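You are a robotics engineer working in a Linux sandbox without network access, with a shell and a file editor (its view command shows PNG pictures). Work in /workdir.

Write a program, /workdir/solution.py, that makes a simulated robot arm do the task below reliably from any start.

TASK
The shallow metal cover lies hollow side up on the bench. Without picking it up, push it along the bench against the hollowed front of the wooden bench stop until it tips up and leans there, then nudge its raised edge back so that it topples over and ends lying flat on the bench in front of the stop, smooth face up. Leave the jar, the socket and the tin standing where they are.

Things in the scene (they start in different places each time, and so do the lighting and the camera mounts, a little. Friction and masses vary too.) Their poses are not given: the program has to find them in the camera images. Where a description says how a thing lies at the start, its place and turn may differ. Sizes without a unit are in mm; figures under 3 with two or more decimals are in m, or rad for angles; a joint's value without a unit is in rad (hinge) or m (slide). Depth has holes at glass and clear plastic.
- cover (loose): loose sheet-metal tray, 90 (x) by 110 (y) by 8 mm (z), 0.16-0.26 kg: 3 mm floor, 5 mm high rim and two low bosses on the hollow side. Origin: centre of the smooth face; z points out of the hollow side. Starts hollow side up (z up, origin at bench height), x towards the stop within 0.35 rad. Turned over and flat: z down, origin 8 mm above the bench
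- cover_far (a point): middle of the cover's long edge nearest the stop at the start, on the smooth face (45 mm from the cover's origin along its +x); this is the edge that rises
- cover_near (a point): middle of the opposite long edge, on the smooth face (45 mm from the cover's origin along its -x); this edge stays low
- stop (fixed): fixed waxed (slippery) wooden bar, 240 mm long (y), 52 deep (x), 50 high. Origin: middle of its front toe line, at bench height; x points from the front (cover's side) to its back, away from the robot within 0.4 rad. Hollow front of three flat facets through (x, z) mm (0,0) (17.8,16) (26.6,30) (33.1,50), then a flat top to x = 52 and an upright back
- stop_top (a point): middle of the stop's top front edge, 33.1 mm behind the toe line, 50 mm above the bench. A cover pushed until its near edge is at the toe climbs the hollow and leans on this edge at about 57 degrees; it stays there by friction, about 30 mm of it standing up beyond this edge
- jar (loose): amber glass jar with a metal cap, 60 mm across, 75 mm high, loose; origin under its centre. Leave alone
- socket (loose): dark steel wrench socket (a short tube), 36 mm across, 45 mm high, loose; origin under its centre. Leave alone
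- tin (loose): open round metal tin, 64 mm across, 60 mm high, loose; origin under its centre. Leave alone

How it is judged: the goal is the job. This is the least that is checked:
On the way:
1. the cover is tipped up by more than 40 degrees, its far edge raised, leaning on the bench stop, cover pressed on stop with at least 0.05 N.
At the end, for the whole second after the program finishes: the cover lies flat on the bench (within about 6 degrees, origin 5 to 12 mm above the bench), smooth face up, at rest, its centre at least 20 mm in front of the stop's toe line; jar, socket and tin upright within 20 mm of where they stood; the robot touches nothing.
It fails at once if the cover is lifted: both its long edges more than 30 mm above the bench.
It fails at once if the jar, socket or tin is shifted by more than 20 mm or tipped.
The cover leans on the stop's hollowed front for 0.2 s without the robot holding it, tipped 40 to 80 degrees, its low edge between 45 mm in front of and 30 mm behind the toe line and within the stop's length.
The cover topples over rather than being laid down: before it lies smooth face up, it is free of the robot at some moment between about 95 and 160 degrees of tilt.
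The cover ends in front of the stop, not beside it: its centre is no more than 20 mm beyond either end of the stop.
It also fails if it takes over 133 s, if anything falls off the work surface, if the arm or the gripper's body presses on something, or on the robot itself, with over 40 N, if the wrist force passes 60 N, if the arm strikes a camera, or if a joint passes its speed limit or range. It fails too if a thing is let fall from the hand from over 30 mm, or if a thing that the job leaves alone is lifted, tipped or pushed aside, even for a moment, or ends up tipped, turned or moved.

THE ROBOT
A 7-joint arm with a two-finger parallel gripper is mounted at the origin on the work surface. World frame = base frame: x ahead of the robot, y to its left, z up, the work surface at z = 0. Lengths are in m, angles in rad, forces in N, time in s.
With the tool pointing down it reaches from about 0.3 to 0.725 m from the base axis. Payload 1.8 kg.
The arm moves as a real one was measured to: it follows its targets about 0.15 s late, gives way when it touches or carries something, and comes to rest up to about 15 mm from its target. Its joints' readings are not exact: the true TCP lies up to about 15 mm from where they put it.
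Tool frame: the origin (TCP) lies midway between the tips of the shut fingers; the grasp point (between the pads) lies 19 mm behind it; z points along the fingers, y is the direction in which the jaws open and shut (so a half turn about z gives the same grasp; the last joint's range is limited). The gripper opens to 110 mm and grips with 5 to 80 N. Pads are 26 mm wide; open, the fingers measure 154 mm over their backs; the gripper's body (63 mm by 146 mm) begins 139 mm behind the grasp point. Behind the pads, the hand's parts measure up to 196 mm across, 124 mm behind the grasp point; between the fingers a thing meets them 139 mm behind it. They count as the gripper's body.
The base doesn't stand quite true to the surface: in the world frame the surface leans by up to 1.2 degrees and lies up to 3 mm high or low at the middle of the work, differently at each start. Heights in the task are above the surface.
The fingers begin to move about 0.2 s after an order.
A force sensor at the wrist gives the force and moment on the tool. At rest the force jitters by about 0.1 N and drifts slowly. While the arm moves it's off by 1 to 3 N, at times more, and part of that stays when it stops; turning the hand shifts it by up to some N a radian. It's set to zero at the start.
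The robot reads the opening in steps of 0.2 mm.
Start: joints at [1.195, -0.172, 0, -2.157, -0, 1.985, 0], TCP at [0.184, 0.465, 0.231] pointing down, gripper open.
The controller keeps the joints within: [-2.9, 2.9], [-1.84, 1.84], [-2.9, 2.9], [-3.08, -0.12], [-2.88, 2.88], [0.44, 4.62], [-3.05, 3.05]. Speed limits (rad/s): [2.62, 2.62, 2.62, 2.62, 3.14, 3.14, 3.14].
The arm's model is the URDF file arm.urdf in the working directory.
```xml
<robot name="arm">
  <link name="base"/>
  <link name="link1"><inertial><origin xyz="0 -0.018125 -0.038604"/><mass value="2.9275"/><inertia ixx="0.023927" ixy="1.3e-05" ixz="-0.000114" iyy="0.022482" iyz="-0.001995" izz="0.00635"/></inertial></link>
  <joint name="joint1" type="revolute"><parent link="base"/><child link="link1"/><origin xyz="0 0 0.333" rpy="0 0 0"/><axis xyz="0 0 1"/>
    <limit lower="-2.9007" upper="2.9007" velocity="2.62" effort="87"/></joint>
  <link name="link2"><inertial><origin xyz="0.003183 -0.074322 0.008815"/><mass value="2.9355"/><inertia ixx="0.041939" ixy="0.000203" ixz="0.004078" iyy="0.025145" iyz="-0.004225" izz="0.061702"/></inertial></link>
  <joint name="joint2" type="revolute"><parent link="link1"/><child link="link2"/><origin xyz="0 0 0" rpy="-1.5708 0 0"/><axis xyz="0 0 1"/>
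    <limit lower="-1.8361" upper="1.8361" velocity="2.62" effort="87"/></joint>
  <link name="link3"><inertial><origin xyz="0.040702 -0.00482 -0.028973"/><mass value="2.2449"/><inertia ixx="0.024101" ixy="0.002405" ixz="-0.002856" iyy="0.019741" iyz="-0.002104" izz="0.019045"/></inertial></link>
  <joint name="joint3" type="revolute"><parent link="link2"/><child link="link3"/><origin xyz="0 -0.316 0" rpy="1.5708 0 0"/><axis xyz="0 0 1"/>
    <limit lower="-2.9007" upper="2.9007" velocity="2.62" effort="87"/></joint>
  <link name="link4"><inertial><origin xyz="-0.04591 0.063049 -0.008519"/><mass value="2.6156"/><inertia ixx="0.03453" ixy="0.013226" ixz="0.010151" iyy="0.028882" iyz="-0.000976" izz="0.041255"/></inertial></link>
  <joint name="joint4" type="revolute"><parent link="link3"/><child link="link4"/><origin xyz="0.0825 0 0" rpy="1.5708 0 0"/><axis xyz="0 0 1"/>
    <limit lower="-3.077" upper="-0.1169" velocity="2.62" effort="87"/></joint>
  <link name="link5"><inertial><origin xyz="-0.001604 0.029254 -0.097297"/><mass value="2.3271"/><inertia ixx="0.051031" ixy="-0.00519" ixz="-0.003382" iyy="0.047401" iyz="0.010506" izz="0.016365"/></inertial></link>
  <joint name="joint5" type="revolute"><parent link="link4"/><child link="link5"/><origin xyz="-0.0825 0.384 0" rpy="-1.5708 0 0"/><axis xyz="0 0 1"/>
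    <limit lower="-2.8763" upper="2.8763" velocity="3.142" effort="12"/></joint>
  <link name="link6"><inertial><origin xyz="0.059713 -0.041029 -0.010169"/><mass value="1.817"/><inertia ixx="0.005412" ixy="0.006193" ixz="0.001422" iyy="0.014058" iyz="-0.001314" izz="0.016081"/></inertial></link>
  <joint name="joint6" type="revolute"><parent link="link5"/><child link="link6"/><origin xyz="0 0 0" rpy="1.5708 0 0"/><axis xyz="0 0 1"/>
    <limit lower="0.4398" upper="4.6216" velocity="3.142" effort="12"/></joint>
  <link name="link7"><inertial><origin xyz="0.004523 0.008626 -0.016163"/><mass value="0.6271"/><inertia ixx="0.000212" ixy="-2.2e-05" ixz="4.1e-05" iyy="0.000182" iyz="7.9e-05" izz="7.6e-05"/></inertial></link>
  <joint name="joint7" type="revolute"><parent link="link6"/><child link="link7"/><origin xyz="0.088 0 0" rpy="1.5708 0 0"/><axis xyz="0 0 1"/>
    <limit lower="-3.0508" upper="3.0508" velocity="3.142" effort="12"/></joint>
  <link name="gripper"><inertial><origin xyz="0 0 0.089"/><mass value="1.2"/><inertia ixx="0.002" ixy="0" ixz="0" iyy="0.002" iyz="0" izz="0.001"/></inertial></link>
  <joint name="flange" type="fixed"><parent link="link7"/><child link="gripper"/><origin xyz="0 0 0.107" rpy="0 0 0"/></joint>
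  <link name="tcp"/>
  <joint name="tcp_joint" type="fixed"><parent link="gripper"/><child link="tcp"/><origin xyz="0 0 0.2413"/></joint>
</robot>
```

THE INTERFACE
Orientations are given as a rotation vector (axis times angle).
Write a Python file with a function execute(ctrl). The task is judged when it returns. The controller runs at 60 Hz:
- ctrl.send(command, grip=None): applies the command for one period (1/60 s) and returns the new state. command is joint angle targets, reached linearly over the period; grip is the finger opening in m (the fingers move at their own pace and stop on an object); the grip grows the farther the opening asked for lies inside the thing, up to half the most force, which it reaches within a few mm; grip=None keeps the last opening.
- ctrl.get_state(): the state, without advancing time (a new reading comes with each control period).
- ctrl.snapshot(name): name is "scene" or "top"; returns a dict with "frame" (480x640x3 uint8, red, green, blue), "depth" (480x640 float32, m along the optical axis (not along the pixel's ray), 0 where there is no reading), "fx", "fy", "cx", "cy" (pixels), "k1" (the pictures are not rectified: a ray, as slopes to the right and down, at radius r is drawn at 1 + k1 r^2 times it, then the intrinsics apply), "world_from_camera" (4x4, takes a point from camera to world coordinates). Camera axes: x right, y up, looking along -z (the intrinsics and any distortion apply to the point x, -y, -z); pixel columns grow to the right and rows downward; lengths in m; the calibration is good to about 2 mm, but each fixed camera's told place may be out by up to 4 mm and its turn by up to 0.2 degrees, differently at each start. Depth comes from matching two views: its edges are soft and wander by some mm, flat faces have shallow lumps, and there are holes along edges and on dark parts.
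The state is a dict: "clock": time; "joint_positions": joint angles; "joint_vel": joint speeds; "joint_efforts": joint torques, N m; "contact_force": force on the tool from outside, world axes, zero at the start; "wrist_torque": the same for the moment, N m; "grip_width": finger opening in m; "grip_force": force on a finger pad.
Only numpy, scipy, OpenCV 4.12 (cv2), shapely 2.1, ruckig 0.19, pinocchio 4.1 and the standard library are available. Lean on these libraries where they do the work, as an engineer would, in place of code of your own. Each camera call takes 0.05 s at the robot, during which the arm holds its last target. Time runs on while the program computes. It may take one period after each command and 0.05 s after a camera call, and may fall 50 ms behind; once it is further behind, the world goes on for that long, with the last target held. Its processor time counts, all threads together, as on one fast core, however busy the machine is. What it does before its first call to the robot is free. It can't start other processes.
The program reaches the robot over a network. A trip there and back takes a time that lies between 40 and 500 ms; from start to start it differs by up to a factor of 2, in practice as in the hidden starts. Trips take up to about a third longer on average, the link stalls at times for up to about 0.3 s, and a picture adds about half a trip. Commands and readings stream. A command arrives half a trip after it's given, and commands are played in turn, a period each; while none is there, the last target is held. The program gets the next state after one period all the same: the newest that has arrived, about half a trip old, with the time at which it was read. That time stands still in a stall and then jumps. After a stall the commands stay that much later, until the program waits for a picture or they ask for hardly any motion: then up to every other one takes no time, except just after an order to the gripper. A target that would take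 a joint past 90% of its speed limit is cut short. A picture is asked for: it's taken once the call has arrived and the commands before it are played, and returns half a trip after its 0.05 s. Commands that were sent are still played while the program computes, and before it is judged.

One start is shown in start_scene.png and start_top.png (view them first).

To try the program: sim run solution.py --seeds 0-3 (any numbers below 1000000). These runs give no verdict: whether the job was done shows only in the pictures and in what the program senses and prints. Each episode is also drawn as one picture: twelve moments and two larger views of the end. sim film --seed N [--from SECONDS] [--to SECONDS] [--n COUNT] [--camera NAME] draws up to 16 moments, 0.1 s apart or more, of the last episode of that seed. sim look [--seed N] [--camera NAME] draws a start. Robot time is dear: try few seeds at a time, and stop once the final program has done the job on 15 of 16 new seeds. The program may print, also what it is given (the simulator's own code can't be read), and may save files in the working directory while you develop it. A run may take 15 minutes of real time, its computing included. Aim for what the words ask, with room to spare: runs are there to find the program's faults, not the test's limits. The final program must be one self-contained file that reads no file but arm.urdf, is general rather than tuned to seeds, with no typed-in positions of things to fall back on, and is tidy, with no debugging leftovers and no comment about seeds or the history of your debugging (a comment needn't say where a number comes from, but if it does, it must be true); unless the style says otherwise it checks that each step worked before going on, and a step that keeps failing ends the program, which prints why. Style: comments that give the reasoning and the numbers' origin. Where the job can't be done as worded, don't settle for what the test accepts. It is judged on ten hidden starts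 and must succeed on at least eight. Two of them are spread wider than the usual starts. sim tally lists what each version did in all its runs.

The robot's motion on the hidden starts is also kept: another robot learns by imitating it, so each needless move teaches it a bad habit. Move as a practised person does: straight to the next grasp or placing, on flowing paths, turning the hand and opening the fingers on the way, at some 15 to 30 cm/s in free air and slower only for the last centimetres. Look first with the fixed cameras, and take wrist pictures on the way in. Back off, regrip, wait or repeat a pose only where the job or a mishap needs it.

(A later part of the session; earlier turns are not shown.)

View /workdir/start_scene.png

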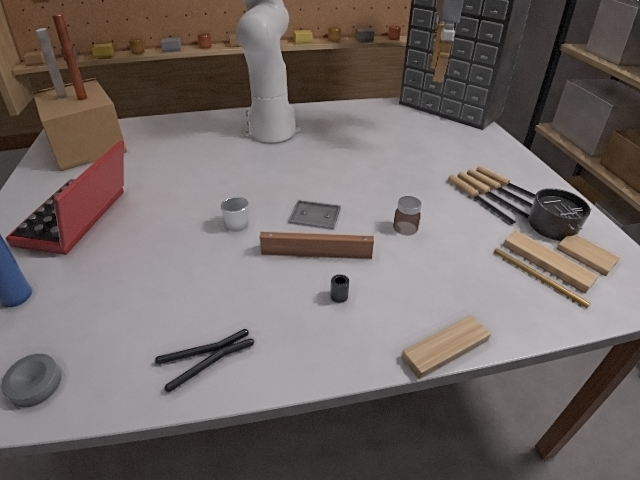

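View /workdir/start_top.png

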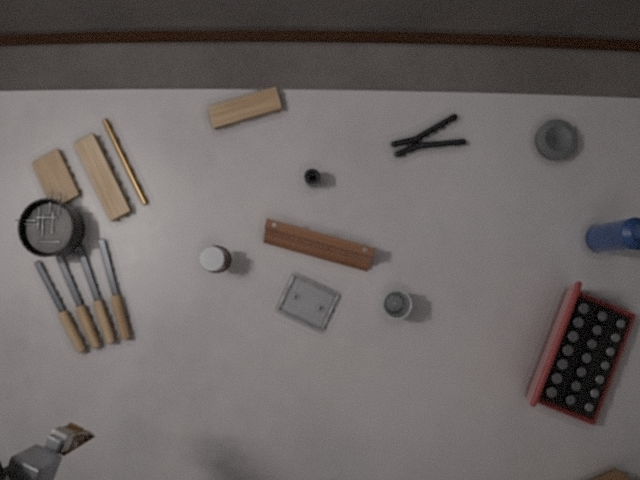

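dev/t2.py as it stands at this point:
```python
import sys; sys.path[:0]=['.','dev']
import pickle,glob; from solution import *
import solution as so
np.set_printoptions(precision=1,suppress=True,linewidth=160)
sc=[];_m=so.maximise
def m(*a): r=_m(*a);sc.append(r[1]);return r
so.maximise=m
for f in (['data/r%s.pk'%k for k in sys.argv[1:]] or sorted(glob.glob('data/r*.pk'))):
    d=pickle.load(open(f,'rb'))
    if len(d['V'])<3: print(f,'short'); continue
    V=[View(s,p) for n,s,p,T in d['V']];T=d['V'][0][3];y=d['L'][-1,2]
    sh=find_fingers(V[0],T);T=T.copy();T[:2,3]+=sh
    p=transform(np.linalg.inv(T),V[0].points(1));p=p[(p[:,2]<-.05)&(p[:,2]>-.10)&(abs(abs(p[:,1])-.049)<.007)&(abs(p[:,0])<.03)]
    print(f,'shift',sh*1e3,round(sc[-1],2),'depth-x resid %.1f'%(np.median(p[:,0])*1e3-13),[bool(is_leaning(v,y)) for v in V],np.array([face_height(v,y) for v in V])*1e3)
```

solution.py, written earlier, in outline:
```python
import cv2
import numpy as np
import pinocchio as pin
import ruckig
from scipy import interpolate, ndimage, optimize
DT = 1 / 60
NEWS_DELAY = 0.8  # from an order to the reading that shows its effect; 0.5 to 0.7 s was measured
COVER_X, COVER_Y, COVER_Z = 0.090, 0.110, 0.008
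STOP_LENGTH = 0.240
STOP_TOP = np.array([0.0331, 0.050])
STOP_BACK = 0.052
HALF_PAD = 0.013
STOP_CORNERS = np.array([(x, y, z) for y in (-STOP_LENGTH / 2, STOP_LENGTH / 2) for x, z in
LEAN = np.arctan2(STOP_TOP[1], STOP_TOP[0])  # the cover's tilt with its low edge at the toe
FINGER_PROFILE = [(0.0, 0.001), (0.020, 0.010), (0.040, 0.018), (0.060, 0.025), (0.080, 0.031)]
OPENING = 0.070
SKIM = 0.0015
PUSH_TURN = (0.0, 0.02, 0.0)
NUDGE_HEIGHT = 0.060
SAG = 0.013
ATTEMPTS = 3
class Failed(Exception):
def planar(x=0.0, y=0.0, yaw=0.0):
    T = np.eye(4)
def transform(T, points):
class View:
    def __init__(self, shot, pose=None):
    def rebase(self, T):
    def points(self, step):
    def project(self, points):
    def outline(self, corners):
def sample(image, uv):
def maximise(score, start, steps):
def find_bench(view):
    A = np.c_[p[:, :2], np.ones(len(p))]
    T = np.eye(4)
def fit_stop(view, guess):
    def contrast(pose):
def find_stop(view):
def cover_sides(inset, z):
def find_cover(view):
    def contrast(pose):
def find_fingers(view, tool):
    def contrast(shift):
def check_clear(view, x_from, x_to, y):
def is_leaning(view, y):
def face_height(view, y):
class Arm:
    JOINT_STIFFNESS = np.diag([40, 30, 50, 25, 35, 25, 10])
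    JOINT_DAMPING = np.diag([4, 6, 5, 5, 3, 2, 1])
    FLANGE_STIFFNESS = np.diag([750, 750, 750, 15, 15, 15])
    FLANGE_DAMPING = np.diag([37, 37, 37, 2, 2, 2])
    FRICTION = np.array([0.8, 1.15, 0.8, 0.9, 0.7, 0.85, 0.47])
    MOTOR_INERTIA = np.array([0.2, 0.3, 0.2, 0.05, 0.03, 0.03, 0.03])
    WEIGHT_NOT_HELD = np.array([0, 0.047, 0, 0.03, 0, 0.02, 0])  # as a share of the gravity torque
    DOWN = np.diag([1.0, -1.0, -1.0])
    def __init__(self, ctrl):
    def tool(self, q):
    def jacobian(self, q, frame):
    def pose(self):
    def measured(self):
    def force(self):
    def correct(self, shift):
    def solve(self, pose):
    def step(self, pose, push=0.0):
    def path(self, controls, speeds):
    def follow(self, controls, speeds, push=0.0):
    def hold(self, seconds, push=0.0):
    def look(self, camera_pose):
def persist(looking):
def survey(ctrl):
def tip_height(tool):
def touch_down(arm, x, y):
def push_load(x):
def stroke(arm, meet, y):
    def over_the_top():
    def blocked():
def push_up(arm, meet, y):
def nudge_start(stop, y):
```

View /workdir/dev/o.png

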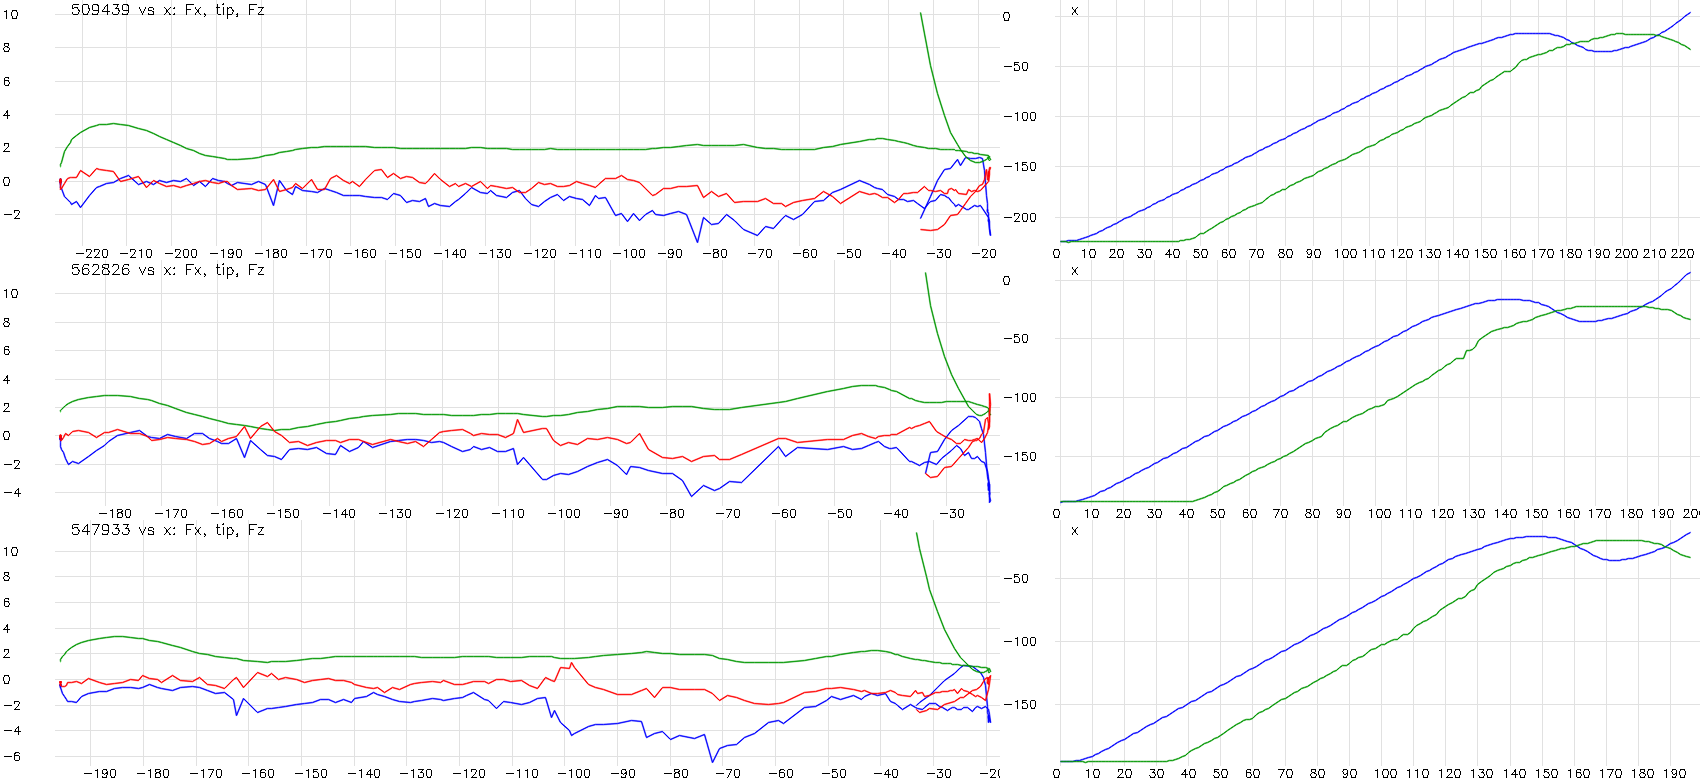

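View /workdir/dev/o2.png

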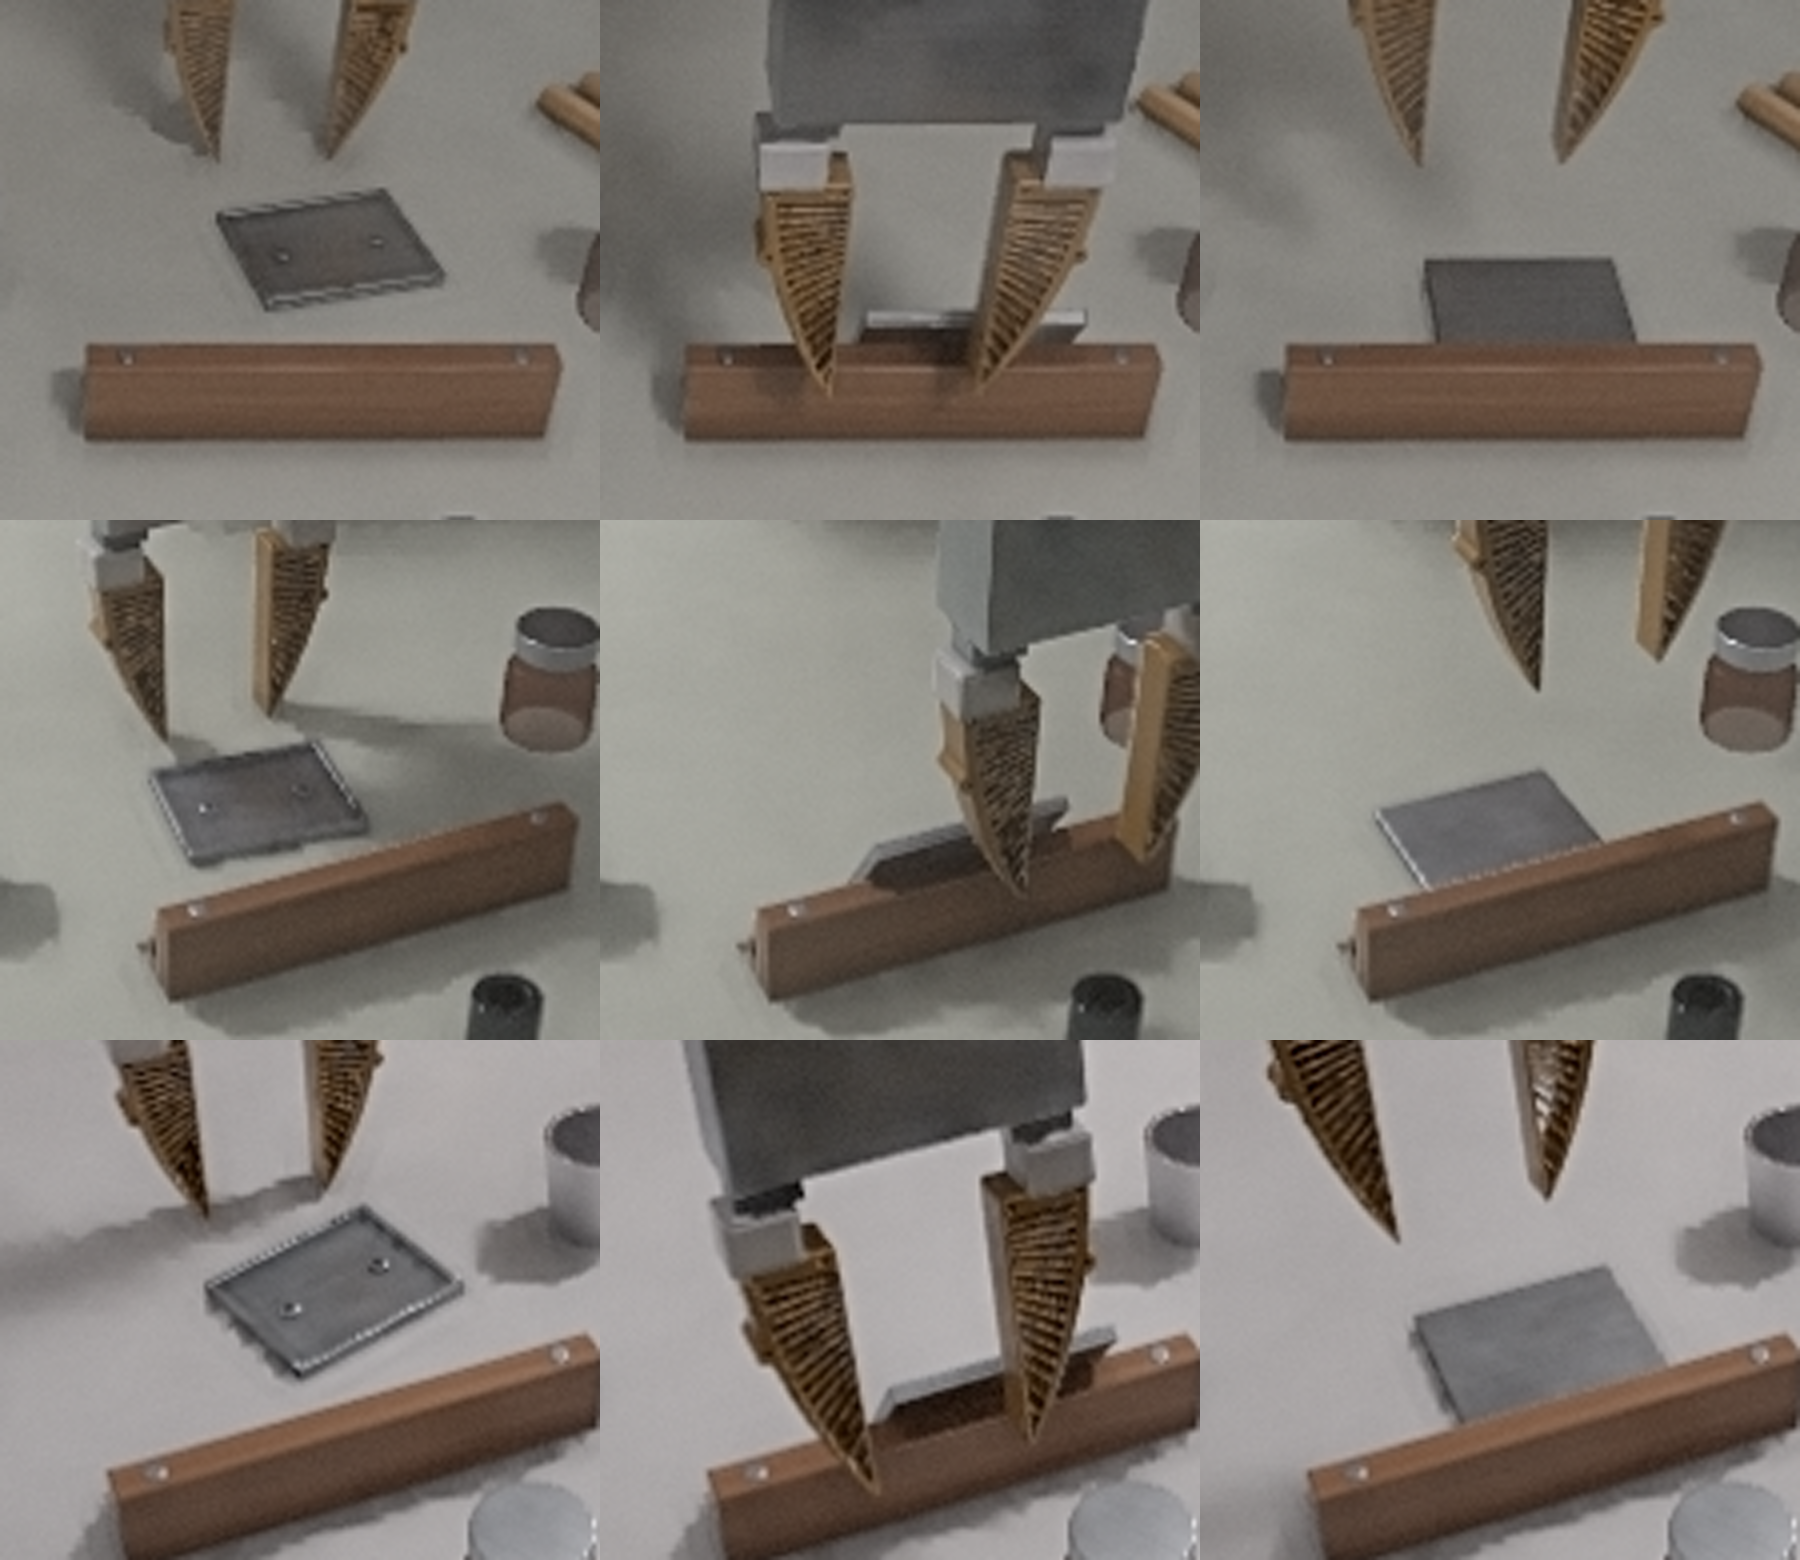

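```bash
cd /workdir; python3 dev/t2.py; cat > dev/t3.py <<'E'
import sys; sys.path[:0]=['.','dev']
import pickle,glob; from solution import *
import solution as so
np.set_printoptions(precision=3,suppress=True,linewidth=160)
for f in sorted(glob.glob('data/r*.pk')):
    d=pickle.load(open(f,'rb'))
    class C:
        def snapshot(s,n): return d['shots'][n=='scene'][2]
    top,scene,stop,cover=survey(C());p=top.points(2);p=p[(p[:,2]>.03)&(abs(p[:,1])<.1)&(p[:,0]>.072)]
    print(f,stop[:2,3],np.arctan2(stop[1,0],stop[0,0]).round(2),cover,find_cover(scene),'behind',p[:,0].min().round(3),'r_land',np.hypot(*transform(stop,d['L'][d['V'][0][0]-1,1:4])[:2]).round(3))
E
python3 dev/t3.py
cat > dev/kin.py <<'E'
import sys; sys.path[:0]=['.','dev']
import numpy as np, itertools, solution as so, multiprocessing as mp
lo=np.array([-2.9,-1.84,-2.9,-3.08,-2.88,.44,-3.05]);hi=np.array([2.9,1.84,2.9,-.12,2.88,4.62,3.05])
class V: pose=None
def run(a):
    x,y,yaw,cx,cyaw=a;S=so.planar(x,y,yaw);log=[];A=[]
    class C:
        def get_state(s):
            q=A[0].q if A else np.array([1.195,-.168,0,-2.156,0,1.985,0]);z=A[0].tool(q)[2,3] if A else 1
            return dict(joint_positions=q,contact_force=np.array([0,0,max(0,-z*1e3)]))
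        def send(s,q,g): log.append((q,A[0].q));return s.get_state()
        def snapshot(s,n): return dict(frame=np.zeros((2,2,3)),world_from_camera=np.eye(4))
    class Arm(_Arm):
        def __init__(s,c): super().__init__(c);A.append(s)
    so.Arm=Arm;so.survey=lambda c:(V,V,S,np.array([cx,.03,cyaw]));so.check_clear=lambda *a:0;so.find_fingers=lambda *a:np.array([.005,0]);so.is_leaning=lambda *a:True;so.face_height=lambda *a:.008
    try: so.turn_cover_over(C());e=''
    except so.Failed as w:e=str(w)
    T=np.array(log);m=min((T-lo).min(),(hi-T).min());v=abs(np.diff(T[:,0],axis=0)).max()*60
    return f'{a} margin {m:.3f} q4 {T[:,1,3].min():.2f}..{T[:,1,3].max():.2f} cmd speed {v:.2f} {e}'
_Arm=so.Arm
for l in mp.Pool(4).map(run,[(x,y,w,cx,.45) for x,cx in((.48,-.14),(.52,-.14),(.55,-.13),(.7,-.09),(.74,-.09)) for y,w in((0,0),(.22,.5),(-.22,.5),(-.22,-.5))]):print(l)
E
python3 dev/kin.py
```

```text
data/r509439.pk shift [-11.   -6.7] 0.47 depth-x resid -0.0 [False, True, False] [-0.3  0.2  5.7]
data/r522094.pk shift [-7.   3.7] 0.76 depth-x resid -0.1 [False, True, False] [ 0.9 -1.7  7. ]
data/r528791.pk shift [-4.3 -2.8] 0.82 depth-x resid 0.0 [False, True, False] [2.7 0.1 7.4]
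data/r532779.pk shift [-9.4  0.2] 0.82 depth-x resid 0.0 [False, True, False] [1.5 0.9 6.8]
data/r538478.pk shift [-11.5  -4.6] 0.6 depth-x resid 0.1 [False, True, False] [ 2.2 -0.9  7.5]
data/r538863.pk shift [-9.6 -0.4] 0.6 depth-x resid 0.2 [False, True, False] [3.4 0.8 7.8]
data/r543637.pk shift [-9.5 14.7] 0.8 depth-x resid 0.0 [False, False, False, False, False] [2.  4.1 2.2 0.7 6.4]
data/r547933.pk shift [-2.7  5.5] 0.76 depth-x resid 0.0 [False, True, False] [-0.1 -2.6  2.5]
data/r562826.pk shift [-13.1   3.7] 0.69 depth-x resid -0.4 [False, True, False] [1.1 1.8 5. ]
data/r577685.pk shift [-11.9  -0.7] 0.74 depth-x resid -0.1 [False, True, False] [2.1 0.2 7. ]
data/r509439.pk [0.603 0.195] -0.22 [-0.118  0.026  0.235] [-0.11   0.029  0.232] behind 0.153 r_land 0.474
data/r522094.pk [ 0.635 -0.095] 0.07 [-0.124 -0.008 -0.246] [-0.119 -0.006 -0.246] behind 0.139 r_land 0.43
data/r528791.pk [ 0.592 -0.001] -0.33 [-0.102  0.014 -0.309] [-0.098  0.018 -0.302] behind 0.15 r_land 0.421
data/r532779.pk [0.556 0.17 ] -0.18 [-0.123 -0.013 -0.333] [-0.121 -0.009 -0.322] behind 0.131 r_land 0.398
data/r538478.pk [0.624 0.   ] -0.34 [-0.098 -0.008 -0.23 ] [-0.097 -0.009 -0.213] behind 0.141 r_land 0.448
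data/r538863.pk [ 0.651 -0.027] -0.39 [-0.09   0.031  0.159] [-0.09   0.032  0.166] behind 0.139 r_land 0.497
data/r543637.pk [0.607 0.023] 0.36 [-0.112 -0.01  -0.06 ] [-0.111 -0.009 -0.069] behind 0.133 r_land 0.428
data/r547933.pk [ 0.68  -0.036] 0.22 [-0.096  0.029  0.282] [-0.093  0.03   0.288] behind 0.128 r_land 0.492
data/r562826.pk [0.573 0.09 ] 0.23 [-0.088 -0.006 -0.09 ] [-0.086 -0.013 -0.066] behind 0.139 r_land 0.405
data/r577685.pk [0.605 0.023] -0.1 [-0.082  0.009 -0.122] [-0.082  0.017 -0.144] behind 0.136 r_land 0.439
(0.48, 0, 0, -0.14, 0.45) margin -0.166 q4 -3.22..-2.16 cmd speed 5.93 
(0.48, 0.22, 0.5, -0.14, 0.45) margin -0.015 q4 -3.07..-2.03 cmd speed 4.12 
(0.48, -0.22, 0.5, -0.14, 0.45) margin 0.164 q4 -2.92..-2.04 cmd speed 2.01 
(0.48, -0.22, -0.5, -0.14, 0.45) margin -0.007 q4 -3.07..-2.04 cmd speed 4.04 
(0.52, 0, 0, -0.14, 0.45) margin -0.039 q4 -3.10..-2.06 cmd speed 4.35 
(0.52, 0.22, 0.5, -0.14, 0.45) margin 0.100 q4 -2.96..-1.87 cmd speed 3.25 
(0.52, -0.22, 0.5, -0.14, 0.45) margin 0.206 q4 -2.87..-1.89 cmd speed 1.81 
(0.52, -0.22, -0.5, -0.14, 0.45) margin 0.111 q4 -2.95..-1.89 cmd speed 3.18 
(0.55, 0, 0, -0.13, 0.45) margin 0.085 q4 -2.98..-1.94 cmd speed 3.34 
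(0.55, 0.22, 0.5, -0.13, 0.45) margin 0.218 q4 -2.84..-1.75 cmd speed 2.63 
(0.55, -0.22, 0.5, -0.13, 0.45) margin 0.247 q4 -2.83..-1.76 cmd speed 1.66 
(0.55, -0.22, -0.5, -0.13, 0.45) margin 0.230 q4 -2.83..-1.78 cmd speed 2.58 
(0.7, 0, 0, -0.09, 0.45) margin 0.600 q4 -2.46..-1.65 cmd speed 1.47 
(0.7, 0.22, 0.5, -0.09, 0.45) margin 0.736 q4 -2.32..-1.51 cmd speed 1.41 
(0.7, -0.22, 0.5, -0.09, 0.45) margin 0.448 q4 -2.62..-1.42 cmd speed 1.22 
(0.7, -0.22, -0.5, -0.09, 0.45) margin 0.547 q4 -2.51..-1.48 cmd speed 1.44 
(0.74, 0, 0, -0.09, 0.45) margin 0.649 q4 -2.41..-1.46 cmd speed 1.48 
(0.74, 0.22, 0.5, -0.09, 0.45) margin 0.774 q4 -2.28..-1.27 cmd speed 1.73 
(0.74, -0.22, 0.5, -0.09, 0.45) margin 0.487 q4 -2.58..-1.16 cmd speed 1.44 
(0.74, -0.22, -0.5, -0.09, 0.45) margin 0.591 q4 -2.47..-1.23 cmd speed 1.79
```

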